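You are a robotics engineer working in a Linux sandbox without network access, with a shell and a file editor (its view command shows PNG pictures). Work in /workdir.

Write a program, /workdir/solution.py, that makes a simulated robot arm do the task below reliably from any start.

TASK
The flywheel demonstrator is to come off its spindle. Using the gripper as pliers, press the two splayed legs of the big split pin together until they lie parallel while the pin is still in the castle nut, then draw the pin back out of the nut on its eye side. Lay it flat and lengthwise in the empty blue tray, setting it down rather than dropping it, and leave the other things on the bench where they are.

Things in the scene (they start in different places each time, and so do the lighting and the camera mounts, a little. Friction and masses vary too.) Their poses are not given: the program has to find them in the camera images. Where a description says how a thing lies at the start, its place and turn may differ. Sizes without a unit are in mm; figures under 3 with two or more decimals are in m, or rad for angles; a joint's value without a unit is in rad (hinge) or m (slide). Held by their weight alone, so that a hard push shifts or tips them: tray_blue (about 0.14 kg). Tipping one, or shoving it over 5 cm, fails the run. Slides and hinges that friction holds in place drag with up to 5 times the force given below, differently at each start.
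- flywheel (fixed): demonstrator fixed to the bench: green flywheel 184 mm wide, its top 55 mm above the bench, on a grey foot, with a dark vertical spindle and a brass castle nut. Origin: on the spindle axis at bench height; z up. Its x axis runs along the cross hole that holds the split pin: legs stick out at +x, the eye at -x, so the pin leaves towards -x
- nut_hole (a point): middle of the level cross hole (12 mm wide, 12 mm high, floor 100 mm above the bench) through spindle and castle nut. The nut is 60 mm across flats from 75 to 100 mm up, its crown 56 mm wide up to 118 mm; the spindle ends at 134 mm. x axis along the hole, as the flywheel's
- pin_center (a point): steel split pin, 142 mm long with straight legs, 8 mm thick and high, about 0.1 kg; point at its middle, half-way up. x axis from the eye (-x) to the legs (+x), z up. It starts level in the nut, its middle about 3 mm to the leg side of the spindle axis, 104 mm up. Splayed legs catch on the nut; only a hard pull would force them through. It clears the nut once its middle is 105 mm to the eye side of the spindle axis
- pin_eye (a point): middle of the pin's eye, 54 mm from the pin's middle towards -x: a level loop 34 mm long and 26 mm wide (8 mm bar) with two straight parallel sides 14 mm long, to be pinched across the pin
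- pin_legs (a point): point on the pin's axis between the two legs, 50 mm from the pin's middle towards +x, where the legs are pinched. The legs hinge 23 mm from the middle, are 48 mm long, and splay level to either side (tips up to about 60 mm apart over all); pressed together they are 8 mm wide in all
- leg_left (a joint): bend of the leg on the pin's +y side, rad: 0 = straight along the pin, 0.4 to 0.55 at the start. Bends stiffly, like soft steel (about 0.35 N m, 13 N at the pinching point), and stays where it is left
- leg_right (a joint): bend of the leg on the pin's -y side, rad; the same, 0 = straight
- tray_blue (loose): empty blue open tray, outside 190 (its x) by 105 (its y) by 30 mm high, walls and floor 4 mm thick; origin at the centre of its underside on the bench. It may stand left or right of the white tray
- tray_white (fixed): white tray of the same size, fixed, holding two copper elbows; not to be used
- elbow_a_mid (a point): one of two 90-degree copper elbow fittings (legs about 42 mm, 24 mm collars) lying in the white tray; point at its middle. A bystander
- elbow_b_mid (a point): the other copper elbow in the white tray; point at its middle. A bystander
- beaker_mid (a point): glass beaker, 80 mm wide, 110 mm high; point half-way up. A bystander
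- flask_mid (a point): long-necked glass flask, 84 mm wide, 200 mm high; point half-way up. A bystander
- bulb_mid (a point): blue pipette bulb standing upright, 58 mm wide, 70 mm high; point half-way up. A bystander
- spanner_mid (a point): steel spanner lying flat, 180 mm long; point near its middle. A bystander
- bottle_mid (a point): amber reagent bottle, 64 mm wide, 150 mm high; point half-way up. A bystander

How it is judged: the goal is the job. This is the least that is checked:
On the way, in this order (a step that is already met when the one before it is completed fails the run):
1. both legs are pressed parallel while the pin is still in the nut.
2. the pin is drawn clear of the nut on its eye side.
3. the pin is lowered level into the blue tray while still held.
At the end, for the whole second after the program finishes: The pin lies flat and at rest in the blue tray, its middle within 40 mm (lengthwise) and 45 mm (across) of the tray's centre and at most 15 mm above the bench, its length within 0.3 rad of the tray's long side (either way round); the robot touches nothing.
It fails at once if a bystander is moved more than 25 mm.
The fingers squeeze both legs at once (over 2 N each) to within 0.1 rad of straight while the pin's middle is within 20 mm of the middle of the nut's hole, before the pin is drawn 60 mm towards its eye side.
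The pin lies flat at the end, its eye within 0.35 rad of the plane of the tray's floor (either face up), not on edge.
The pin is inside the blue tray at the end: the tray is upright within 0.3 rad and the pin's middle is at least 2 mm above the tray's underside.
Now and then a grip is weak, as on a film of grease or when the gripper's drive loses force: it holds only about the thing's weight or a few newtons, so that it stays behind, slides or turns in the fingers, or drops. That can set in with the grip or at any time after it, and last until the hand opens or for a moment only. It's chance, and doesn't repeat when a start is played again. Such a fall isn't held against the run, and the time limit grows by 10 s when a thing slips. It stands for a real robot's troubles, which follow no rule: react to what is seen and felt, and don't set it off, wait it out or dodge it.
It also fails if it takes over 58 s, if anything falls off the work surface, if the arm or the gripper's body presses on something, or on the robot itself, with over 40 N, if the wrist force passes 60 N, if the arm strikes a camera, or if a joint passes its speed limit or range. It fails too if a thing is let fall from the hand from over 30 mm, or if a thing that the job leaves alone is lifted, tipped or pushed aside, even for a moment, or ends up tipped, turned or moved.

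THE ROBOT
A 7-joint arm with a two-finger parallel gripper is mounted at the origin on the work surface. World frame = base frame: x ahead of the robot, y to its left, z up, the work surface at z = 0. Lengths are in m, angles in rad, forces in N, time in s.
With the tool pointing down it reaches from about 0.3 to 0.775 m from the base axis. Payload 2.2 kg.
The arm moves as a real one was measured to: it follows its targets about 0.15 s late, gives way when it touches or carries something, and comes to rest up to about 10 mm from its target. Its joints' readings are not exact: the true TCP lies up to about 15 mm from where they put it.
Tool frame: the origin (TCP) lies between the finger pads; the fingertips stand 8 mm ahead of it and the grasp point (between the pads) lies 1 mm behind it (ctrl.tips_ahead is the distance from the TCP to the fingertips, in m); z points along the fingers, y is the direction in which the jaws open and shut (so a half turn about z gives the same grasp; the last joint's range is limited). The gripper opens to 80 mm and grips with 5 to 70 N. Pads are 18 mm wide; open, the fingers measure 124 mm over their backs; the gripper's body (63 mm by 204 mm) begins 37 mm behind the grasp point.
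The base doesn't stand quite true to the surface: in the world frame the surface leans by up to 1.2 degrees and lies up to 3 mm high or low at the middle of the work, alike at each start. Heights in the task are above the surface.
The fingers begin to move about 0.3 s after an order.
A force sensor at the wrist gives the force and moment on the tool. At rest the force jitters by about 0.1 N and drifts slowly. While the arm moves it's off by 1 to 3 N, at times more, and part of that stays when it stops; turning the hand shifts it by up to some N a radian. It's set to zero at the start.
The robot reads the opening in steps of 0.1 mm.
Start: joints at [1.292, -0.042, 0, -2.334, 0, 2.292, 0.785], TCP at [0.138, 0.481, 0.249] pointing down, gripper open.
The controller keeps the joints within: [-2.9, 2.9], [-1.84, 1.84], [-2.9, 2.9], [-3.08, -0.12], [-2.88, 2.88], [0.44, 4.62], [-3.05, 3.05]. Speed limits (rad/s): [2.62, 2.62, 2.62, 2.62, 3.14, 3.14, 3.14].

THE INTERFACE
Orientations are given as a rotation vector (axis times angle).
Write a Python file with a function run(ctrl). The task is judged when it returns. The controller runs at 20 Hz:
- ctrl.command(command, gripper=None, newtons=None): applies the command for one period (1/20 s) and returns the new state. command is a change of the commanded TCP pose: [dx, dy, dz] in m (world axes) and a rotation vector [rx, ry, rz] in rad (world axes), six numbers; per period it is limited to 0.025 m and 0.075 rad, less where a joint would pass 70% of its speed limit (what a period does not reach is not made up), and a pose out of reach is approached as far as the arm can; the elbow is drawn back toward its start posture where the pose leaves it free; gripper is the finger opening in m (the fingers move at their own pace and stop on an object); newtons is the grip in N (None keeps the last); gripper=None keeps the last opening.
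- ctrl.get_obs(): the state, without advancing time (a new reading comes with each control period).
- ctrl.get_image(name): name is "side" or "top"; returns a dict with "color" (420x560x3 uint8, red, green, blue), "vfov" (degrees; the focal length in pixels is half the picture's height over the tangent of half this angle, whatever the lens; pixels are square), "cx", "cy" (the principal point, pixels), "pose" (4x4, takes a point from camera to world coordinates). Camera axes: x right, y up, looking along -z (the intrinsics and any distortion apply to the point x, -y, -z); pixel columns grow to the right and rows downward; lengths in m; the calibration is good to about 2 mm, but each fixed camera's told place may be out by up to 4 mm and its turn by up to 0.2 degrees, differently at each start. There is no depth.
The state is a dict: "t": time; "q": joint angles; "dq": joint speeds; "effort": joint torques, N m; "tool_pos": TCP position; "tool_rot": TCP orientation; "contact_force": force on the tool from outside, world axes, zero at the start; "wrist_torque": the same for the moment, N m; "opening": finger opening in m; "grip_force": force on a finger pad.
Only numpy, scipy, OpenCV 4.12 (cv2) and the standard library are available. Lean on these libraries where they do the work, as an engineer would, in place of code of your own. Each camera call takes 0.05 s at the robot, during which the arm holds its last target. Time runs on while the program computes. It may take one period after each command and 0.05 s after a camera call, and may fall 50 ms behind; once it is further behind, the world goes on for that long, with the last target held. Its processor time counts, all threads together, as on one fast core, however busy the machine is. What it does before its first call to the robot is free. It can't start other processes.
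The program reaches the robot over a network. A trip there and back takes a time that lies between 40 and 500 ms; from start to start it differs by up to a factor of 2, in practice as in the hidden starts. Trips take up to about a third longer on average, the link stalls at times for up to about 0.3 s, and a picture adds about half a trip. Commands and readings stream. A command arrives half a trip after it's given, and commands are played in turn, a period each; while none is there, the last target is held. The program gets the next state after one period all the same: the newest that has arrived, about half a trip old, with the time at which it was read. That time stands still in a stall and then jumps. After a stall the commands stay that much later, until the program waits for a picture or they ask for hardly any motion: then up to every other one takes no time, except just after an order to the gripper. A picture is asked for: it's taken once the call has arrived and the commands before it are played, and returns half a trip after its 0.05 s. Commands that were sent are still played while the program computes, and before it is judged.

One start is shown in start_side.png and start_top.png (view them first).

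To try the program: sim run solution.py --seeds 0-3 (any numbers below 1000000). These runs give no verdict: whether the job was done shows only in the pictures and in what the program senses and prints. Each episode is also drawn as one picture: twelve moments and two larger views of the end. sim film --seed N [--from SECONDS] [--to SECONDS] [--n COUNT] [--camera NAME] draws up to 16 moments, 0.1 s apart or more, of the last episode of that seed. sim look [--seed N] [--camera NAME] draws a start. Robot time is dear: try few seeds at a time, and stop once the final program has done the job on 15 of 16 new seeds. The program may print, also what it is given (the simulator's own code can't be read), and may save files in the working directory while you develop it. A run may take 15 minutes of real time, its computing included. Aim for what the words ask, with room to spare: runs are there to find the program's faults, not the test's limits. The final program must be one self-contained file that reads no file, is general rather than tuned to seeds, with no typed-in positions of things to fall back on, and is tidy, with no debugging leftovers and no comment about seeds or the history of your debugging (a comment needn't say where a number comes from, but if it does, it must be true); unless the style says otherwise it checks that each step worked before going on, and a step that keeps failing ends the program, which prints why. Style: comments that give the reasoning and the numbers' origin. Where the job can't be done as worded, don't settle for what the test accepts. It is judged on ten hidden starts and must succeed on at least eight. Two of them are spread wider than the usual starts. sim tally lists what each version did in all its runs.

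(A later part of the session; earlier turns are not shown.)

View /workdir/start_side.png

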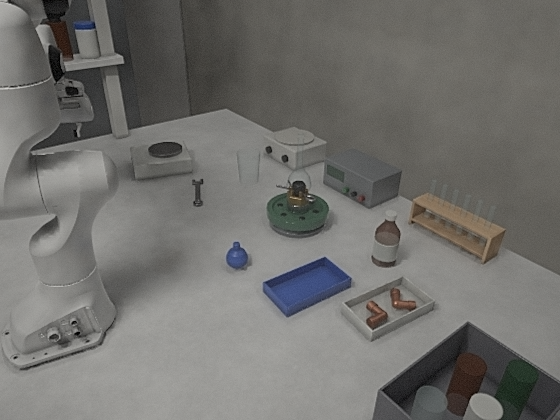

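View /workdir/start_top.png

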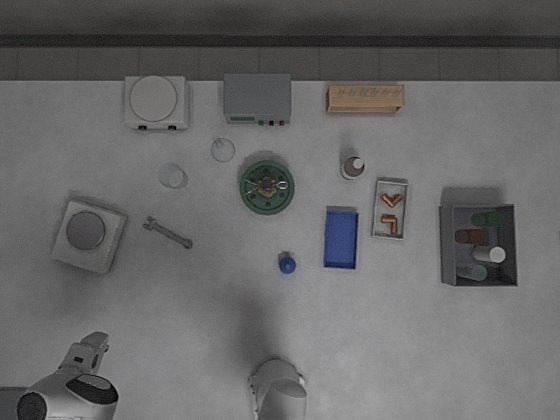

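```bash
cd /workdir; mkdir -p log; cat > exp1.py <<'E'
import numpy as np, pickle, sys, os
from scipy.spatial.transform import Rotation as Rot
E
sed '/^if __name__/,$d' vis.py >> exp1.py; cat >> exp1.py <<'E'
def down(y): return Rot.from_euler('z',y)*Rot.from_euler('x',np.pi)
class Arm:
    def __init__(s,c):
        s.c=c;s.o=c.get_obs();s.p=s.o['tool_pos'].copy();s.R=Rot.from_rotvec(s.o['tool_rot']);s.log=[];s.tag=''
    def step(s,p=None,R=None,g=None,n=None):
        p=s.p if p is None else p;R=s.R if R is None else R
        s.o=s.c.command(np.r_[p-s.p,(R*s.R.inv()).as_rotvec()],g,n);s.p=np.array(p);s.R=R
        s.log.append((s.tag,s.p,s.R.as_rotvec(),s.o))
    def move(s,p,R=None,v=.3,T=None):
        R=s.R if R is None else R;p0,R0=s.p,s.R;w=(R*R0.inv()).as_rotvec()
        n=int(20*(T or max(np.linalg.norm(p-p0)/v,np.linalg.norm(w)/.9,.3)))+1
        for i in range(1,n+1):
            a=.5-.5*np.cos(np.pi*i/n);s.step(p0+a*(p-p0),Rot.from_rotvec(a*w)*R0)
    def wait(s,t,g=None,n=None):
        for i in range(int(t*20)):s.step(g=g,n=n);g=n=None
    def guard(s,d,v,L,F):
        f0=np.mean([l[3]['contact_force'] for l in s.log[-3:]],0)
        for i in range(int(L/v*20)):
            s.step(s.p+d*v/20)
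            if -(s.o['contact_force']-f0)@d>F:return True
def run(ctrl):
    v=View([ctrl.get_image('top') for _ in range(2)]);c,_=wheel(v);p,y,_,_=pin(v,c)
    u=np.array([np.cos(y),np.sin(y),0]);w=np.array([-u[1],u[0],0]);Z=np.array([0,0,1.])
    S=np.r_[p,0]-.003*u;a=Arm(ctrl);ims=[]
    a.tag='go';a.step(g=0,n=20);a.move(S+.25*Z,down(y));a.move(S+.175*Z,v=.12);a.tag='rest';a.wait(1.);ims.append(ctrl.get_image('side'))
    a.tag='z';a.guard(-Z,.02,.05,6);a.tag='zhold';a.wait(.8);zt=a.o['tool_pos'][2];ims.append(ctrl.get_image('side'))
    a.tag='up';a.move(a.p+.012*Z);a.wait(1.,.07);a.tag='dn';a.move(a.p-.019*Z,T=.6);a.wait(.6)
    a.tag='close';a.wait(2,0,15);ims.append(ctrl.get_image('side'))
    a.tag='side';a.move(a.p+.003*w,T=.5);a.wait(.5);a.move(a.p-.006*w,T=1);a.wait(.5);a.move(a.p+.003*w,T=.5)
    a.tag='open';a.wait(1.2,.07);a.move(a.p+.05*u,T=.8);a.wait(1,0.)
    a.tag='x';a.guard(-u,.02,.05,6);a.tag='xhold';a.wait(.8);ims.append(ctrl.get_image('side'))
    pickle.dump((a.log,S,y,ims),open('/workdir/log/e1_%.2f.pkl'%y,'wb'))
E
sim run exp1.py --seeds 0-1
cat > show.py <<'E'
import pickle,sys,numpy as np
from scipy.spatial.transform import Rotation as Rot
np.set_printoptions(precision=1,suppress=True,linewidth=200,formatter={'float':'{:6.1f}'.format})
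log,S,y,_=pickle.load(open(sys.argv[1],'rb'));M=Rot.from_euler('z',-y).as_matrix();st=int(sys.argv[2])
for i,(t,p,R,o) in enumerate(log):
  if i%st==0 and (len(sys.argv)<4 or t in sys.argv[3:]):print('%-6s %5.2f'%(t,o['t']),M@(p-S)*1e3,M@(o['tool_pos']-S)*1e3,'F',M@o['contact_force'],'M',M@o['wrist_torque']*100,'r',M@(Rot.from_rotvec(o['tool_rot'])*Rot.from_rotvec(R).inv()).as_rotvec()*1e3,'%.1f %.1f'%(o['opening']*1e3,o['grip_force']))
E
ls log; python3 show.py log/e1_1.1*.pkl 2
```

```text
seed 0: ran (21.64 s, 0.1 s of it while the program computed)
  peaks (forces smoothed over 0.04 s; joint_speed as a share of its limit): {'wrist_N': 13.46, 'joint_speed': 0.27}
seed 1: ran (21.81 s, 0.1 s of it while the program computed)
  peaks (forces smoothed over 0.04 s; joint_speed as a share of its limit): {'wrist_N': 13.56, 'joint_speed': 0.55}
seed 0 drawn, picture: /workdir/pics/film_14_0.png
seed 1 drawn, picture: /workdir/pics/film_14_1.png
2 run
e1_1.14.pkl
e1_2.00.pkl
go      0.36 [ 259.6  484.9  248.6] [ 259.6  484.9  248.6] F [  -0.2   -0.1   -0.0] M [  -0.2    0.0    1.1] r [   0.0   -0.0    0.0] 80.5 0.0
go      0.46 [ 257.8  481.4  248.6] [ 259.6  484.9  248.6] F [  -0.1   -0.0    0.0] M [   1.1    0.9   -1.0] r [  -0.0   -0.0    1.1] 80.5 0.0
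go      0.56 [ 252.2  471.0  248.6] [ 259.6  484.9  248.5] F [   0.1    0.6    0.1] M [   2.5   -2.1   -0.5] r [  -0.0    0.1    4.4] 80.5 0.0
go      0.66 [ 243.1  454.1  248.7] [ 258.8  482.5  247.3] F [   0.4    1.6    0.5] M [  12.1   -4.6    0.4] r [  -0.3    3.0    5.3] 80.3 0.0
go      0.76 [ 230.8  431.1  248.7] [ 255.9  472.6  244.3] F [  -1.4    2.9    0.9] M [  15.9   -6.4    0.2] r [  -0.8   10.8    1.2] 73.5 0.0
go      0.86 [ 215.6  402.6  248.8] [ 249.5  453.8  241.9] F [  -0.5   -0.1   -0.5] M [   9.7  -10.0   -0.5] r [   0.3   19.2   -1.5] 64.0 0.0
go      0.96 [ 197.9  369.6  248.9] [ 238.9  427.6  241.4] F [  -1.0    1.7   -0.7] M [   6.5  -11.6    0.2] r [   2.4   24.7   -3.4] 54.0 0.0
go      1.06 [ 178.2  332.8  249.0] [ 224.1  396.0  242.3] F [   1.8    1.4   -0.1] M [   4.8  -10.2   -0.2] r [   3.7   27.2   -4.4] 44.0 0.0
go      1.16 [ 157.2  293.5  249.1] [ 205.5  360.4  243.4] F [   1.3   -0.0   -0.2] M [   2.9   -8.2    0.2] r [   4.9   27.7   -5.1] 34.0 0.0
go      1.26 [ 135.3  252.7  249.3] [ 184.3  321.8  244.3] F [   0.1    1.3   -0.3] M [   1.3   -6.9    0.8] r [   6.3   26.5   -6.1] 24.0 0.0
go      1.36 [ 113.3  211.7  249.4] [ 161.4  281.3  245.1] F [   3.1    1.4   -1.8] M [   0.6   -4.2   -0.6] r [   7.9   23.2   -7.3] 14.0 0.0
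go      1.46 [  91.8  171.5  249.5] [ 137.4  240.2  245.9] F [  -0.3   -0.3   -1.2] M [  -4.9   -0.7    0.1] r [   9.3   18.1   -8.7] 4.1 0.0
go      1.56 [  71.4  133.3  249.6] [ 113.3  199.8  246.9] F [   0.3    1.3    0.6] M [  -5.8    1.1   -0.0] r [  10.0   12.2  -10.2] 0.5 0.0
go      1.66 [  52.6   98.3  249.7] [  89.0  162.0  247.3] F [   0.2   -1.6    0.9] M [ -11.7    0.6   -0.5] r [  11.6    7.6  -11.6] 0.4 0.0
go      1.76 [  36.1   67.4  249.8] [  65.6  128.2  249.0] F [   0.3    0.3   -1.5] M [  -7.0    7.2    0.5] r [  13.4   -0.9  -12.6] 0.4 0.0
go      1.86 [  22.3   41.6  249.9] [  45.3   97.3  252.4] F [  -1.3   -2.5   -0.2] M [  -8.0    9.7   -0.5] r [  12.4  -12.4  -13.5] 0.4 0.0
go      1.96 [  11.5   21.5  249.9] [  27.7   69.0  254.7] F [  -1.3   -2.5   -0.0] M [  -8.1   10.0   -1.1] r [   6.6  -15.2  -12.6] 0.4 0.0
go      2.06 [   4.2    7.8  250.0] [  13.4   44.6  255.2] F [  -0.4   -1.1    0.5] M [  -9.2   12.9   -0.2] r [  -1.0   -8.4  -10.5] 0.4 0.0
go      2.16 [   0.5    0.9  250.0] [   3.9   25.7  254.3] F [  -0.7    0.1   -0.5] M [  -9.2    8.7    0.3] r [  -3.9   -1.7  -10.5] 0.4 0.0
go      2.26 [   0.0   -0.0  248.9] [  -1.3   12.5  252.8] F [   0.4   -1.0    0.8] M [  -8.3    6.6    0.9] r [  -3.4    3.9  -11.4] 0.4 0.0
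go      2.36 [   0.0   -0.0  240.6] [  -3.6    5.0  251.0] F [  -0.3   -0.7   -0.4] M [ -12.5    5.5   -0.4] r [  -1.5    8.1  -11.7] 0.4 0.0
go      2.46 [   0.0   -0.0  225.8] [  -3.1    3.6  248.4] F [  -0.1    0.2   -0.2] M [   0.8    4.3   -0.7] r [   2.1   11.3  -10.2] 0.4 0.0
go      2.56 [   0.0    0.0  208.0] [  -1.6    4.3  242.4] F [   0.3   -0.0    1.6] M [  -2.8   -3.0   -0.2] r [   5.1   12.9   -8.7] 0.4 0.0
go      2.66 [   0.0    0.0  191.2] [  -1.2    5.2  229.4] F [   0.4   -0.2    0.8] M [  -1.0   -1.7    0.4] r [   7.7   13.5   -8.0] 0.4 0.0
go      2.76 [   0.0    0.0  179.3] [  -1.9    6.1  210.9] F [   2.0   -0.3   -1.3] M [  -1.7   -1.1   -0.5] r [  10.2   15.6   -8.0] 0.4 0.0
go      2.86 [   0.0    0.0  175.0] [  -2.4    6.1  192.5] F [  -0.6   -0.3   -0.5] M [  -0.6    1.1    1.0] r [  11.3   19.0   -7.9] 0.4 0.0
rest    2.96 [   0.0    0.0  175.0] [  -2.0    5.0  178.9] F [   0.2   -0.0   -0.4] M [  -5.6   -2.3   -0.6] r [  10.8   22.8   -7.5] 0.4 0.0
rest    3.06 [   0.0    0.0  175.0] [  -1.5    4.1  172.5] F [   0.3   -0.3   -0.7] M [  -3.3   -2.4   -0.7] r [   9.2   24.3   -7.0] 0.4 0.0
rest    3.16 [   0.0    0.0  175.0] [  -1.1    3.4  172.2] F [   0.1   -0.1   -0.7] M [  -3.7   -1.9    0.5] r [   7.4   22.8   -7.0] 0.4 0.0
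rest    3.26 [   0.0    0.0  175.0] [  -1.1    2.5  172.8] F [   0.3   -0.3    0.1] M [  -3.9   -1.2   -0.8] r [   6.1   21.6   -7.5] 0.4 0.0
rest    3.36 [   0.0    0.0  175.0] [  -1.2    2.1  172.9] F [  -0.0   -0.1   -0.1] M [  -3.5   -0.8   -0.6] r [   5.9   21.2   -7.8] 0.4 0.0
rest    3.46 [   0.0    0.0  175.0] [  -1.1    2.2  172.9] F [   0.1    0.1    0.1] M [  -0.7   -2.0   -0.4] r [   6.2   21.0   -7.6] 0.4 0.0
rest    3.56 [   0.0    0.0  175.0] [  -1.0    2.3  172.8] F [   0.0   -0.0   -0.0] M [  -0.8   -1.9    0.4] r [   6.4   20.8   -7.4] 0.4 0.0
rest    3.66 [   0.0    0.0  175.0] [  -1.0    2.3  172.8] F [   0.0    0.1   -0.2] M [  -1.4   -0.4    0.2] r [   6.7   20.6   -7.4] 0.4 0.0
rest    3.76 [   0.0    0.0  175.0] [  -1.0    2.4  172.7] F [   0.1    0.0   -0.1] M [  -1.0   -1.4    0.6] r [   6.9   20.4   -7.5] 0.4 0.0
rest    3.86 [   0.0    0.0  175.0] [  -1.0    2.4  172.7] F [   0.1    0.0    0.0] M [  -1.6   -1.0   -0.4] r [   7.1   20.2   -7.6] 0.4 0.0
z       4.08 [   0.0    0.0  173.0] [  -1.0    2.3  172.6] F [   0.1    0.1    0.1] M [  -1.0   -1.3    0.5] r [   7.4   19.8   -7.8] 0.4 0.0
z       4.17 [   0.0    0.0  171.0] [  -1.0    2.3  172.6] F [   0.1    0.0    0.0] M [  -2.4   -1.0    0.1] r [   7.4   19.7   -7.9] 0.4 0.0
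z       4.28 [   0.0    0.0  169.0] [  -0.9    2.4  172.6] F [   0.2   -0.1    0.1] M [  -2.6   -0.0    0.1] r [   7.6   19.6   -7.6] 0.4 0.0
z       4.38 [   0.0    0.0  167.0] [  -0.8    2.5  172.5] F [   0.3    0.1    0.1] M [  -3.6   -1.1   -0.3] r [   7.7   19.3   -7.5] 0.4 0.0
z       4.47 [   0.0    0.0  165.0] [  -0.9    2.6  171.7] F [   0.6   -0.1   -0.3] M [  -3.1   -2.2   -0.0] r [   7.9   18.7   -7.6] 0.4 0.0
z       4.58 [   0.0    0.0  163.0] [  -1.0    2.9  169.9] F [   0.2    0.0   -0.2] M [  -1.0   -0.1    1.6] r [   8.1   18.6   -7.5] 0.4 0.0
z       4.67 [   0.0    0.0  161.0] [  -1.1    3.0  167.5] F [  -0.4   -0.1   -0.2] M [  -1.4   -1.1    0.6] r [   8.3   18.9   -7.4] 0.4 0.0
z       4.78 [   0.0    0.0  159.0] [  -1.1    2.9  165.3] F [  -0.4    0.1    0.0] M [  -2.6   -0.8    0.4] r [   8.3   19.1   -7.4] 0.4 0.0
z       4.88 [   0.0    0.0  157.0] [  -1.0    2.8  163.2] F [  -0.3   -0.2   -0.1] M [  -2.1   -0.3    0.6] r [   8.4   19.3   -7.3] 0.4 0.0
z       4.97 [   0.0    0.0  155.0] [  -1.0    2.7  161.2] F [  -0.1   -0.2   -0.2] M [  -2.2   -0.1    0.6] r [   8.4   19.3   -7.3] 0.4 0.0
z       5.08 [   0.0    0.0  153.0] [  -1.0    2.7  159.2] F [  -0.2   -0.3   -0.5] M [  -2.0   -0.6   -0.2] r [   8.5   19.4   -7.3] 0.4 0.0
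z       5.17 [   0.0    0.0  151.0] [  -1.0    2.7  157.3] F [  -0.7   -0.2   -0.3] M [  -1.6   -0.8   -0.2] r [   8.5   19.3   -7.3] 0.4 0.0
z       5.28 [   0.0    0.0  149.0] [  -1.0    2.7  155.3] F [  -0.3   -0.2   -0.0] M [  -3.3   -0.2   -0.3] r [   8.5   19.3   -7.2] 0.4 0.0
z       5.38 [   0.0    0.0  147.0] [  -1.0    2.7  153.3] F [   0.3    0.1    0.0] M [  -1.8   -1.2    0.0] r [   8.5   19.3   -7.2] 0.4 0.0
z       5.47 [   0.0    0.0  145.0] [  -1.0    2.7  151.3] F [   0.0    0.0    0.1] M [  -3.0   -0.5   -0.5] r [   8.5   19.3   -7.2] 0.4 0.0
z       5.58 [   0.0    0.0  143.0] [  -1.0    2.7  149.3] F [   0.1    0.1    0.2] M [  -2.4   -1.2   -0.9] r [   8.5   19.3   -7.2] 0.4 0.0
z       5.67 [   0.0    0.0  141.0] [  -1.0    2.7  147.3] F [   0.3   -0.4    0.4] M [  -0.6   -1.1   -0.4] r [   8.6   19.4   -7.2] 0.4 0.0
zhold   5.78 [   0.0    0.0  140.0] [  -0.9    2.7  146.7] F [  -2.9    3.5    9.2] M [  75.2   67.8   -2.7] r [   8.5   18.8   -7.5] 0.4 4.6
zhold   5.88 [   0.0    0.0  140.0] [  -1.0    2.7  146.6] F [  -2.6    4.1   11.0] M [  86.7   59.3   -2.9] r [   8.9   18.3   -7.8] 0.4 5.6
zhold   5.97 [   0.0    0.0  140.0] [  -1.0    2.7  146.6] F [  -2.8    4.6   11.9] M [  93.6   65.0   -3.2] r [   9.2   18.0   -8.0] 0.4 5.9
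zhold   6.08 [   0.0    0.0  140.0] [  -1.0    2.7  146.6] F [  -2.8    4.7   12.3] M [  94.4   65.7   -3.0] r [   9.4   17.6   -8.1] 0.4 6.2
zhold   6.17 [   0.0    0.0  140.0] [  -1.0    2.7  146.6] F [  -2.8    4.7   12.2] M [  92.8   65.7   -3.6] r [   9.6   17.2   -8.4] 0.4 6.1
zhold   6.28 [   0.0    0.0  140.0] [  -1.0    2.7  146.6] F [  -2.8    4.6   12.3] M [  93.6   67.6   -3.1] r [   9.8   16.8   -8.6] 0.4 6.1
zhold   6.38 [   0.0    0.0  140.0] [  -1.0    2.6  146.6] F [  -2.7    4.5   12.0] M [  92.9   67.7   -3.7] r [  10.0   16.4   -8.8] 0.4 6.2
zhold   6.47 [   0.0    0.0  140.0] [  -1.0    2.7  146.6] F [  -2.7    4.7   12.4] M [  93.2   67.6   -2.2] r [  10.2   16.1   -8.9] 0.4 6.1
up      6.69 [   0.0    0.0  140.6] [  -1.0    2.6  146.6] F [  -2.8    4.5   12.3] M [  92.2   68.2   -3.2] r [  10.6   15.4   -9.3] 0.4 6.1
up      6.79 [   0.0    0.0  144.7] [  -1.0    2.6  146.6] F [  -2.8    4.3   11.7] M [  88.4   68.6   -1.8] r [  10.7   15.2   -9.3] 0.4 5.9
up      6.89 [   0.0    0.0  149.7] [  -1.0    2.6  146.7] F [  -2.6    3.5    8.7] M [  74.2   59.0   -3.1] r [  10.6   14.9   -9.4] 0.4 4.2
up      6.99 [   0.0    0.0  152.0] [  -1.0    2.5  146.9] F [  -1.8    2.4    3.6] M [  53.0   45.6   -2.1] r [  10.5   14.5   -9.5] 0.4 1.8
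up      7.09 [   0.0    0.0  152.0] [  -0.6    2.2  147.3] F [   0.2    0.4    0.2] M [  -1.4    1.2   -0.2] r [   9.7   13.7   -9.3] 0.4 0.0
up      7.19 [   0.0    0.0  152.0] [   0.3    1.5  148.0] F [   0.4   -0.1    0.5] M [  -2.6   -1.5   -0.1] r [   8.0   12.4   -8.5] 0.4 0.0
up      7.29 [   0.0    0.0  152.0] [   0.6    1.3  148.2] F [   0.4    0.1   -0.2] M [  -2.1   -0.3   -0.3] r [   7.7   11.8   -8.3] 0.4 0.0
up      7.39 [   0.0    0.0  152.0] [   0.6    1.3  148.2] F [   0.2   -0.0    0.1] M [  -2.4    1.4    0.1] r [   7.8   11.6   -8.5] 3.2 0.0
up      7.49 [   0.0    0.0  152.0] [   0.5    1.3  148.2] F [   0.2   -0.1   -0.0] M [  -2.4   -0.5    0.2] r [   8.0   11.4   -8.7] 12.1 0.0
up      7.59 [   0.0    0.0  152.0] [   0.6    1.3  148.2] F [   0.2   -0.1   -0.1] M [  -2.5    0.6   -0.2] r [   8.1   11.1   -8.7] 21.9 0.0
up      7.69 [   0.0    0.0  152.0] [   0.6    1.3  148.2] F [   0.4   -0.2   -0.0] M [  -3.0    0.0   -0.3] r [   8.3   10.9   -8.8] 31.9 0.0
up      7.79 [   0.0    0.0  152.0] [   0.6    1.3  148.2] F [   0.3   -0.2   -0.2] M [  -2.2    0.6    0.6] r [   8.4   10.7   -8.8] 41.9 0.0
up      7.89 [   0.0    0.0  152.0] [   0.7    1.3  148.2] F [   0.3   -0.3   -0.0] M [  -3.0    1.1   -0.8] r [   8.6   10.5   -8.8] 51.9 0.0
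up      7.99 [   0.0    0.0  152.0] [   0.7    1.3  148.1] F [   0.1   -0.2   -0.1] M [  -2.8    0.0   -2.3] r [   8.7   10.3   -8.9] 61.9 0.0
dn      8.09 [   0.0    0.0  150.9] [   0.7    1.4  148.1] F [   0.4   -0.1    0.0] M [  -3.5    0.6   -0.6] r [   8.9   10.2   -8.9] 68.8 0.0
dn      8.19 [   0.0    0.0  147.9] [   0.7    1.4  148.1] F [   0.4   -0.2    0.1] M [  -3.9    0.3    0.4] r [   9.0   10.0   -8.9] 69.8 0.0
dn      8.29 [   0.0    0.0  143.6] [   0.7    1.4  148.1] F [   0.3   -0.2   -0.1] M [  -3.9    0.5    0.4] r [   9.1    9.8   -9.0] 69.9 0.0
dn      8.39 [   0.0    0.0  139.1] [   0.6    1.6  147.9] F [   0.1   -0.4    0.5] M [  -5.0   -1.0    0.3] r [   9.7    9.9   -9.1] 70.0 0.0
dn      8.49 [   0.0    0.0  135.4] [  -0.0    2.7  146.2] F [   0.2    0.0    0.6] M [  -2.5    0.1   -0.4] r [  11.7   11.0   -9.1] 70.0 0.0
dn      8.59 [   0.0    0.0  133.3] [  -0.6    3.5  142.5] F [  -0.0   -0.1   -0.4] M [  -2.1    0.8   -0.6] r [  12.4   11.9   -9.0] 70.0 0.0
dn      8.69 [   0.0    0.0  133.0] [  -0.7    3.7  138.1] F [  -0.2   -0.0   -0.2] M [  -2.3    0.6    0.4] r [  12.7   12.8   -8.8] 70.0 0.0
dn      8.79 [   0.0    0.0  133.0] [  -0.7    3.5  134.9] F [   0.4   -0.5   -0.4] M [  -2.2   -0.9   -0.5] r [  12.6   13.2   -8.7] 70.0 0.0
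dn      8.89 [   0.0    0.0  133.0] [  -0.6    3.4  133.9] F [   0.0   -0.0   -0.1] M [  -3.0   -0.7   -0.4] r [  12.1   12.9   -8.7] 70.0 0.0
dn      8.99 [   0.0    0.0  133.0] [  -0.5    3.3  134.0] F [   0.0   -0.1    0.4] M [  -2.9    1.5   -0.0] r [  11.5   12.3   -8.7] 70.0 0.0
dn      9.09 [   0.0    0.0  133.0] [  -0.5    3.2  134.0] F [   0.0    0.1    0.2] M [  -2.1    0.6    0.3] r [  11.4   12.0   -8.8] 70.0 0.0
dn      9.19 [   0.0    0.0  133.0] [  -0.4    3.2  134.0] F [  -0.1   -0.0    0.1] M [  -2.7    0.1   -1.0] r [  11.4   11.8   -8.8] 70.0 0.0
close   9.29 [   0.0    0.0  133.0] [  -0.4    3.2  134.0] F [   0.1   -0.2   -0.0] M [  -4.0    0.5   -0.3] r [  11.5   11.6   -8.8] 70.0 0.0
close   9.39 [   0.0    0.0  133.0] [  -0.4    3.2  134.0] F [   0.1    0.2    0.2] M [  -2.9    0.8   -0.3] r [  11.6   11.4   -8.9] 70.0 0.0
close   9.49 [   0.0    0.0  133.0] [  -0.4    3.2  134.0] F [  -0.0    0.0    0.1] M [  -2.7    0.6   -0.7] r [  11.7   11.3   -8.9] 70.0 0.0
close   9.59 [   0.0    0.0  133.0] [  -0.4    3.3  134.0] F [   0.1   -0.1    0.1] M [  -2.3   -0.1   -0.1] r [  11.8   11.1   -9.0] 69.8 0.0
close   9.69 [   0.0    0.0  133.0] [  -0.4    3.3  134.0] F [   0.2   -0.1    0.0] M [  -3.5    0.8    0.7] r [  11.9   11.0   -9.0] 63.0 0.0
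close   9.79 [   0.0    0.0  133.0] [  -0.3    3.3  134.0] F [   0.1    0.1    0.0] M [  -2.5    0.7    0.5] r [  11.9   10.8   -9.0] 53.5 0.0
close   9.89 [   0.0    0.0  133.0] [  -0.4   -0.8  134.0] F [   0.4  -10.3   -7.4] M [-229.8  -15.4    8.5] r [   0.6    4.5  -11.5] 43.6 5.6
close   9.99 [   0.0    0.0  133.0] [  -0.4   -3.3  133.8] F [  -0.2   -0.0    3.2] M [  -0.4   -4.9    1.4] r [  -4.7    1.5  -12.7] 38.7 15.0
close  10.09 [   0.0    0.0  133.0] [  -0.4   -3.3  133.8] F [  -2.0   -1.2    3.9] M [ -18.2   42.9    3.3] r [  -4.6    1.5  -12.7] 38.7 15.0
close  10.19 [   0.0    0.0  133.0] [  -0.4   -3.3  133.8] F [  -2.2   -1.6    4.4] M [ -25.0   58.1    3.5] r [  -4.6    1.5  -12.6] 38.7 15.0
close  10.29 [   0.0    0.0  133.0] [  -0.4   -3.3  133.8] F [  -2.7   -1.6    4.4] M [ -26.3   58.6    3.6] r [  -4.6    1.4  -12.7] 38.7 15.0
close  10.39 [   0.0    0.0  133.0] [  -0.4   -3.3  133.8] F [  -2.5   -1.6    4.2] M [ -25.6   59.0    4.2] r [  -4.5    1.3  -12.7] 38.7 15.0
close  10.49 [   0.0    0.0  133.0] [  -0.4   -3.3  133.8] F [  -2.7   -1.5    4.5] M [ -24.9   59.0    4.4] r [  -4.5    1.2  -12.7] 38.7 15.0
close  10.59 [   0.0    0.0  133.0] [  -0.4   -3.3  133.8] F [  -2.5   -1.5    4.9] M [ -23.3   61.2    4.6] r [  -4.4    1.1  -12.8] 38.7 15.0
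close  10.69 [   0.0    0.0  133.0] [  -0.4   -3.3  133.8] F [  -2.6   -1.4    5.1] M [ -23.4   61.7    4.5] r [  -4.3    1.0  -12.9] 38.7 15.0
close  10.79 [   0.0    0.0  133.0] [  -0.4   -3.3  133.8] F [  -2.8   -1.3    5.1] M [ -22.9   63.2    5.7] r [  -4.3    0.9  -12.9] 38.7 15.0
close  10.89 [   0.0    0.0  133.0] [  -0.4   -3.3  133.8] F [  -2.8   -1.4    5.5] M [ -22.4   63.9    4.7] r [  -4.2    0.8  -13.0] 38.7 15.0
close  10.99 [   0.0    0.0  133.0] [  -0.4   -3.3  133.8] F [  -2.7   -1.2    5.3] M [ -22.4   65.5    6.0] r [  -4.1    0.7  -13.0] 38.7 15.0
close  11.09 [   0.0    0.0  133.0] [  -0.4   -3.3  133.8] F [  -2.7   -1.3    5.5] M [ -20.5   66.5    6.7] r [  -4.1    0.6  -13.1] 38.7 15.0
close  11.19 [   0.0    0.0  133.0] [  -0.4   -3.3  133.8] F [  -2.8   -1.2    5.6] M [ -21.0   67.0    5.6] r [  -4.0    0.5  -13.1] 38.7 15.0
side   11.41 [  -0.0    0.1  133.0] [  -0.4   -3.3  133.7] F [  -3.0   -1.3    5.8] M [ -20.5   67.6    6.7] r [  -3.9    0.4  -13.2] 38.7 15.0
side   11.51 [  -0.0    0.5  133.0] [  -0.4   -3.3  133.8] F [  -2.9   -1.2    5.7] M [ -20.6   68.3    7.6] r [  -3.9    0.3  -13.2] 38.7 15.0
side   11.61 [   0.0    1.3  133.0] [  -0.4   -3.3  133.8] F [  -3.1   -1.2    5.8] M [ -23.6   73.1    6.4] r [  -3.9    0.3  -13.2] 38.7 15.0
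side   11.71 [   0.0    2.1  133.0] [  -0.4   -3.3  133.8] F [  -3.3   -1.4    6.0] M [ -27.0   78.0    7.9] r [  -3.8    0.2  -13.2] 38.7 15.0
side   11.81 [   0.0    2.8  133.0] [  -0.4   -3.3  133.8] F [  -3.6   -1.6    5.8] M [ -30.1   85.8    7.8] r [  -3.8    0.1  -13.3] 38.7 15.0
side   11.91 [   0.0    3.0  133.0] [  -0.3   -3.3  133.8] F [  -4.0   -1.7    6.0] M [ -33.4   89.1    7.9] r [  -3.8    0.1  -13.3] 38.7 15.0
side   12.01 [   0.0    3.0  133.0] [  -0.3   -3.3  133.8] F [  -4.1   -2.0    5.7] M [ -35.8   91.3    7.9] r [  -3.7    0.0  -13.2] 38.7 15.0
side   12.11 [   0.0    3.0  133.0] [  -0.4   -3.3  133.8] F [  -4.0   -2.0    5.8] M [ -37.0   92.2    6.7] r [  -3.7   -0.0  -13.3] 38.7 15.0
side   12.21 [   0.0    3.0  133.0] [  -0.4   -3.3  133.8] F [  -4.0   -1.7    5.9] M [ -37.0   92.9    9.2] r [  -3.7   -0.1  -13.3] 38.7 15.0
side   12.31 [   0.0    3.0  133.0] [  -0.4   -3.3  133.8] F [  -4.0   -1.8    5.9] M [ -37.7   92.5    8.3] r [  -3.6   -0.1  -13.4] 38.7 15.0
side   12.41 [   0.0    3.0  133.0] [  -0.4   -3.3  133.8] F [  -4.0   -1.8    5.7] M [ -37.9   93.0    7.9] r [  -3.6   -0.2  -13.4] 38.7 15.0
side   12.51 [  -0.0    2.9  133.0] [  -0.4   -3.3  133.8] F [  -3.8   -1.9    5.7] M [ -37.6   92.8    8.1] r [  -3.6   -0.2  -13.4] 38.7 15.0
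side   12.61 [   0.0    2.5  133.0] [  -0.4   -3.3  133.8] F [  -4.0   -1.9    5.8] M [ -37.3   91.7    9.5] r [  -3.6   -0.3  -13.5] 38.7 15.0
side   12.71 [   0.0    1.9  133.0] [  -0.4   -3.3  133.8] F [  -3.8   -1.9    5.8] M [ -36.0   88.7    8.4] r [  -3.5   -0.4  -13.5] 38.7 15.0
side   12.81 [   0.0    1.1  133.0] [  -0.4   -3.3  133.8] F [  -3.3   -1.8    5.8] M [ -33.7   84.7    8.6] r [  -3.5   -0.4  -13.6] 38.7 15.0
side   12.91 [   0.0    0.2  133.0] [  -0.4   -3.3  133.8] F [  -3.4   -1.6    5.7] M [ -30.3   79.1    9.2] r [  -3.5   -0.4  -13.6] 38.7 15.0
side   13.01 [   0.0   -0.7  133.0] [  -0.4   -3.3  133.8] F [  -3.1   -1.5    5.9] M [ -26.5   73.8    8.6] r [  -3.4   -0.5  -13.6] 38.7 15.0
side   13.11 [   0.0   -1.5  133.0] [  -0.4   -3.3  133.8] F [  -2.7   -1.3    5.7] M [ -24.2   66.4    9.0] r [  -3.4   -0.6  -13.7] 38.7 15.0
side   13.21 [   0.0   -2.2  133.0] [  -0.4   -3.3  133.8] F [  -2.5   -1.0    5.8] M [ -17.9   62.8    8.1] r [  -3.4   -0.6  -13.8] 38.7 15.0
side   13.31 [   0.0   -2.7  133.0] [  -0.4   -3.4  133.8] F [  -2.4   -0.5    5.6] M [  -7.9   60.0    9.2] r [  -3.4   -0.7  -13.8] 38.7 15.0
side   13.41 [   0.0   -3.0  133.0] [  -0.4   -3.4  133.8] F [  -2.6   -0.2    5.5] M [  -1.0   59.4    7.4] r [  -3.3   -0.7  -13.9] 38.7 15.0
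side   13.51 [   0.0   -3.0  133.0] [  -0.4   -3.4  133.8] F [  -2.4    0.1    5.5] M [   2.0   59.2    8.6] r [  -3.3   -0.8  -13.9] 38.7 15.0
side   13.61 [   0.0   -3.0  133.0] [  -0.4   -3.4  133.8] F [  -2.3    0.1    5.6] M [   4.2   59.4    8.6] r [  -3.3   -0.9  -13.9] 38.7 15.0
side   13.71 [   0.0   -3.0  133.0] [  -0.4   -3.4  133.8] F [  -2.5    0.1    5.6] M [   4.1   59.8    8.8] r [  -3.3   -0.9  -13.9] 38.7 15.0
side   13.81 [   0.0   -3.0  133.0] [  -0.4   -3.4  133.8] F [  -2.6    0.3    5.6] M [   4.7   60.6    9.4] r [  -3.3   -0.9  -14.0] 38.7 15.0
side   13.91 [   0.0   -3.0  133.0] [  -0.4   -3.4  133.8] F [  -2.5    0.2    5.8] M [   4.9   61.0    9.0] r [  -3.3   -1.0  -14.0] 38.7 15.0
side   14.01 [   0.0   -2.9  133.0] [  -0.4   -3.4  133.8] F [  -2.5    0.3    5.7] M [   5.1   60.4    8.4] r [  -3.2   -1.0  -14.0] 38.7 15.0
side   14.11 [   0.0   -2.5  133.0] [  -0.4   -3.4  133.8] F [  -2.5    0.2    5.8] M [   5.4   62.0    9.9] r [  -3.2   -1.1  -14.0] 38.7 15.0
side   14.21 [   0.0   -1.7  133.0] [  -0.4   -3.4  133.8] F [  -2.7    0.1    5.9] M [   3.2   65.3    9.8] r [  -3.2   -1.1  -14.0] 38.7 15.0
side   14.31 [   0.0   -0.9  133.0] [  -0.4   -3.4  133.8] F [  -3.0   -0.1    5.7] M [   0.2   71.3    9.5] r [  -3.2   -1.1  -14.0] 38.7 15.0
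side   14.41 [   0.0   -0.2  133.0] [  -0.4   -3.4  133.8] F [  -3.2   -0.0    5.8] M [  -3.2   77.2   10.0] r [  -3.2   -1.1  -14.0] 38.7 15.0
side   14.51 [   0.0   -0.0  133.0] [  -0.4   -3.4  133.8] F [  -3.3   -0.3    5.8] M [  -5.5   81.7    9.8] r [  -3.1   -1.2  -14.0] 38.7 15.0
open   14.61 [   0.0   -0.0  133.0] [  -0.4   -3.3  133.8] F [  -3.6   -0.3    5.8] M [  -7.6   84.4    9.1] r [  -3.1   -1.2  -14.0] 38.7 15.0
open   14.71 [   0.0   -0.0  133.0] [  -0.4   -3.4  133.8] F [  -3.6   -0.4    5.8] M [  -6.7   85.1   10.8] r [  -3.1   -1.2  -14.0] 38.7 15.0
open   14.81 [   0.0   -0.0  133.0] [  -0.4   -3.4  133.8] F [  -3.5   -0.5    5.8] M [  -7.3   85.4    9.5] r [  -3.1   -1.2  -14.0] 38.7 15.0
open   14.91 [   0.0   -0.0  133.0] [  -0.1   -2.9  133.6] F [  -0.9    0.1   -0.1] M [  -2.1    8.0   -0.2] r [  -2.6   -1.1  -13.1] 41.5 0.0
open   15.01 [   0.0   -0.0  133.0] [   1.4   -0.8  132.8] F [  -0.3    0.5   -0.2] M [   1.8    1.3    0.1] r [  -0.4   -0.5   -8.3] 50.4 0.0
open   15.11 [   0.0   -0.0  133.0] [   2.2    0.2  132.5] F [   0.4    0.2    0.1] M [   0.2    1.3    0.8] r [   0.5   -0.3   -6.1] 60.2 0.0
open   15.21 [   0.0   -0.0  133.0] [   2.1    0.1  132.5] F [  -0.1    0.0    0.1] M [  -0.1    3.5    0.0] r [   0.5   -0.3   -6.1] 68.3 0.0
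open   15.31 [   0.0   -0.0  133.0] [   2.1    0.1  132.5] F [   0.0    0.1    0.1] M [  -1.6    3.7   -0.1] r [   0.5   -0.3   -6.1] 69.8 0.0
open   15.41 [   0.0   -0.0  133.0] [   2.1    0.1  132.5] F [  -0.1   -0.1    0.3] M [  -1.3    1.8    0.3] r [   0.5   -0.3   -6.2] 69.9 0.0
open   15.51 [   0.0   -0.0  133.0] [   2.1    0.1  132.5] F [  -0.1   -0.0    0.1] M [  -0.9    2.2   -0.6] r [   0.5   -0.3   -6.2] 70.0 0.0
open   15.61 [   0.0   -0.0  133.0] [   2.1    0.1  132.5] F [  -0.1    0.0    0.1] M [  -0.9    1.9    0.3] r [   0.5   -0.3   -6.2] 70.0 0.0
open   15.71 [   0.0   -0.0  133.0] [   2.1    0.1  132.5] F [   0.1   -0.1    0.3] M [  -0.8    3.0    1.4] r [   0.5   -0.3   -6.2] 70.0 0.0
open   15.81 [   1.7   -0.0  133.0] [   2.1    0.1  132.5] F [  -0.2   -0.1    0.2] M [   0.1    2.0   -0.1] r [   0.5   -0.3   -6.2] 70.0 0.0
open   15.91 [   6.5   -0.0  133.0] [   2.1    0.1  132.5] F [   0.1   -0.1    0.0] M [  -1.2    4.9    0.2] r [   0.5   -0.3   -6.2] 70.0 0.0
open   16.01 [  13.9   -0.0  133.0] [   3.0    0.7  132.5] F [  -0.3    0.0    0.6] M [  -2.0    6.3   -1.4] r [   0.6   -0.6   -4.0] 70.0 0.0
open   16.11 [  22.7   -0.0  133.0] [   6.4    2.0  132.9] F [  -0.3   -0.2    0.2] M [   1.4    7.3   -0.4] r [   0.2   -1.9    3.0] 70.0 0.0
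open   16.21 [  31.8   -0.0  133.0] [  12.7    2.8  134.6] F [  -1.0   -0.7   -0.5] M [   0.3    6.4    0.1] r [  -3.3   -5.6    8.6] 70.0 0.0
open   16.31 [  40.1   -0.0  133.0] [  21.4    3.0  136.2] F [  -0.9   -0.5    0.4] M [   0.3    5.6    0.7] r [  -7.7  -10.1   10.8] 70.0 0.0
open   16.41 [  46.3   -0.0  133.0] [  30.9    3.3  136.7] F [  -0.9    0.4    0.9] M [  -0.4    2.8    0.1] r [ -10.5  -13.6   11.8] 70.0 0.0
open   16.51 [  49.6   -0.0  133.0] [  39.6    3.3  136.1] F [   1.0    0.1    0.6] M [   0.5    0.4    0.6] r [ -11.9  -16.0   11.8] 70.0 0.0
open   16.61 [  50.0   -0.0  133.0] [  45.9    2.8  135.1] F [   0.5   -0.1   -0.0] M [   1.6    0.0    0.4] r [ -12.4  -17.4   11.1] 70.0 0.0
open   16.71 [  50.0   -0.0  133.0] [  49.0    2.0  134.2] F [   0.8    0.3    0.1] M [   1.0    0.9   -0.6] r [ -12.5  -17.8   10.1] 70.0 0.0
open   16.81 [  50.0   -0.0  133.0] [  49.6    1.4  133.7] F [   0.4    0.1   -0.0] M [   0.1    3.1    0.5] r [ -12.2  -17.7    9.4] 70.0 0.0
open   16.91 [  50.0   -0.0  133.0] [  49.7    1.4  133.6] F [   0.2   -0.2    0.0] M [   1.8    4.3    1.3] r [ -12.1  -17.7    9.2] 69.8 0.0
open   17.01 [  50.0   -0.0  133.0] [  49.7    1.4  133.6] F [  -0.1   -0.2    0.0] M [  -0.0    6.2    0.4] r [ -12.1  -17.7    9.2] 63.0 0.0
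open   17.11 [  50.0   -0.0  133.0] [  49.7    1.4  133.6] F [   0.2    0.0    0.3] M [   1.1    4.9    1.2] r [ -12.1  -17.7    9.1] 53.5 0.0
open   17.21 [  50.0   -0.0  133.0] [  49.7    1.4  133.6] F [   0.1   -0.2   -0.1] M [   0.3    5.1   -0.3] r [ -12.1  -17.7    9.1] 43.5 0.0
open   17.31 [  50.0   -0.0  133.0] [  49.7    1.4  133.6] F [  -0.1    0.0   -0.1] M [   1.5    6.0   -0.8] r [ -12.1  -17.7    9.1] 33.5 0.0
open   17.41 [  50.0   -0.0  133.0] [  49.7    1.4  133.6] F [   0.2   -0.1   -0.1] M [  -0.4    3.5    0.4] r [ -12.1  -17.7    9.2] 23.5 0.0
open   17.51 [  50.0   -0.0  133.0] [  49.7    1.4  133.6] F [  -0.1   -0.1   -0.0] M [   0.6    4.2    0.4] r [ -12.1  -17.7    9.2] 13.5 0.0
x      17.61 [  49.0   -0.0  133.0] [  49.7    1.4  133.6] F [   0.1    0.1    0.1] M [   0.4    5.7   -0.6] r [ -12.1  -17.7    9.1] 3.6 0.0
x      17.71 [  47.0   -0.0  133.0] [  49.7    1.4  133.6] F [  -0.1    0.0   -0.1] M [   0.5    4.7   -0.1] r [ -12.1  -17.7    9.2] 0.5 0.0
x      17.81 [  45.0   -0.0  133.0] [  49.6    1.3  133.6] F [   0.1    0.0   -0.1] M [   0.5    4.0    0.9] r [ -12.1  -17.7    9.0] 0.5 0.0
x      17.91 [  43.0   -0.0  133.0] [  48.8    1.0  133.6] F [   0.5    0.2   -0.2] M [   2.0    2.7   -0.8] r [ -11.7  -17.1    7.4] 0.5 0.0
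x      18.01 [  41.0   -0.0  133.0] [  47.4    0.2  133.5] F [   0.2    0.3    0.0] M [   1.3    3.5   -0.2] r [ -11.2  -16.1    4.3] 0.5 0.0
x      18.11 [  39.0   -0.0  133.0] [  45.9   -0.5  133.3] F [   0.2    0.1    0.1] M [   0.5    4.2   -0.4] r [ -10.7  -15.1    1.2] 0.5 0.0
x      18.21 [  37.0   -0.0  133.0] [  44.3   -0.8  132.8] F [  -0.3    0.2   -0.3] M [   0.2    3.9    0.1] r [  -9.9  -13.9   -1.6] 0.5 0.0
x      18.31 [  35.0   -0.0  133.0] [  42.6   -0.8  132.1] F [   0.0   -0.2    0.3] M [  -0.6    3.8   -0.8] r [  -8.6  -12.4   -4.2] 0.5 0.0
x      18.41 [  33.0   -0.0  133.0] [  40.9   -0.8  131.5] F [   0.0    0.0    0.5] M [   0.0    3.6    0.2] r [  -7.4  -11.0   -6.8] 0.5 0.0
x      18.51 [  31.0   -0.0  133.0] [  39.3   -0.9  130.9] F [   0.2    0.1    0.1] M [  -1.1    3.1    0.2] r [  -6.3   -9.7   -9.6] 0.5 0.0
x      18.61 [  29.0   -0.0  133.0] [  37.6   -1.1  130.3] F [   0.4    0.3    0.1] M [  -0.5    3.7   -0.6] r [  -5.3   -8.4  -12.3] 0.5 0.0
x      18.71 [  27.0   -0.0  133.0] [  35.9   -1.2  129.7] F [   0.5   -0.0    0.3] M [  -0.6    3.2   -0.0] r [  -4.1   -7.1  -14.3] 0.5 0.0
x      18.81 [  25.0   -0.0  133.0] [  34.1   -1.4  129.2] F [   1.1   -0.0    0.3] M [   0.5    3.2    0.4] r [  -3.0   -6.0  -15.2] 0.5 0.0
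x      18.91 [  23.0   -0.0  133.0] [  32.1   -1.7  128.6] F [   0.3   -0.5    0.0] M [  -0.8    2.4   -0.4] r [  -1.7   -4.8  -15.5] 0.5 0.0
x      19.01 [  21.0   -0.0  133.0] [  30.2   -2.0  128.0] F [  -0.3   -0.1   -0.3] M [  -1.1    3.5    0.2] r [  -0.6   -3.7  -15.5] 0.5 0.0
x      19.11 [  19.0   -0.0  133.0] [  28.8   -2.2  127.7] F [   3.0    0.3   -0.1] M [  10.7  -69.4    2.0] r [   0.2   -3.1  -14.6] 0.5 1.5
x      19.21 [  17.0   -0.0  133.0] [  28.7   -2.0  127.8] F [   3.8   -0.1   -0.8] M [  -4.2  -77.7    3.6] r [   0.2   -3.1  -12.7] 0.5 1.4
x      19.31 [  15.0   -0.0  133.0] [  28.5   -2.0  127.9] F [   5.0   -0.2   -1.2] M [  -4.8 -105.8    3.2] r [   0.2   -3.1  -10.8] 0.5 1.9
x      19.41 [  13.0   -0.0  133.0] [  28.3   -2.0  128.0] F [   6.6   -0.3   -1.6] M [  -6.5 -139.3    4.2] r [   0.1   -3.1   -8.8] 0.5 2.6
xhold  19.51 [  13.0   -0.0  133.0] [  28.0   -1.9  128.1] F [   8.3   -0.5   -1.7] M [  -6.5 -176.1    4.8] r [   0.1   -3.2   -6.9] 0.5 3.2
xhold  19.61 [  13.0   -0.0  133.0] [  27.9   -1.9  128.2] F [   8.9   -0.5   -2.0] M [  -6.9 -182.8    5.4] r [  -0.0   -3.2   -5.4] 0.5 3.3
xhold  19.71 [  13.0   -0.0  133.0] [  27.8   -1.9  128.3] F [   8.9   -0.4   -1.7] M [  -8.7 -186.2    4.4] r [  -0.1   -3.3   -4.8] 0.5 3.4
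xhold  19.81 [  13.0   -0.0  133.0] [  27.8   -1.9  128.3] F [   9.0   -0.7   -1.9] M [  -7.8 -186.7    4.6] r [  -0.1   -3.3   -4.5] 0.5 3.4
xhold  19.91 [  13.0   -0.0  133.0] [  27.8   -1.9  128.3] F [   8.9   -0.5   -1.9] M [  -8.3 -185.5    4.3] r [  -0.1   -3.3   -4.4] 0.5 3.4
xhold  20.01 [  13.0   -0.0  133.0] [  27.8   -1.9  128.3] F [   8.9   -0.4   -1.9] M [  -8.4 -186.4    5.4] r [  -0.1   -3.3   -4.4] 0.5 3.4
xhold  20.11 [  13.0   -0.0  133.0] [  27.8   -1.9  128.3] F [   8.9   -0.7   -1.8] M [  -8.8 -187.1    5.1] r [  -0.1   -3.3   -4.4] 0.5 3.4
xhold  20.21 [  13.0   -0.0  133.0] [  27.8   -1.9  128.3] F [   9.1   -0.5   -1.9] M [  -7.8 -188.5    4.3] r [  -0.1   -3.3   -4.4] 0.5 3.4
```

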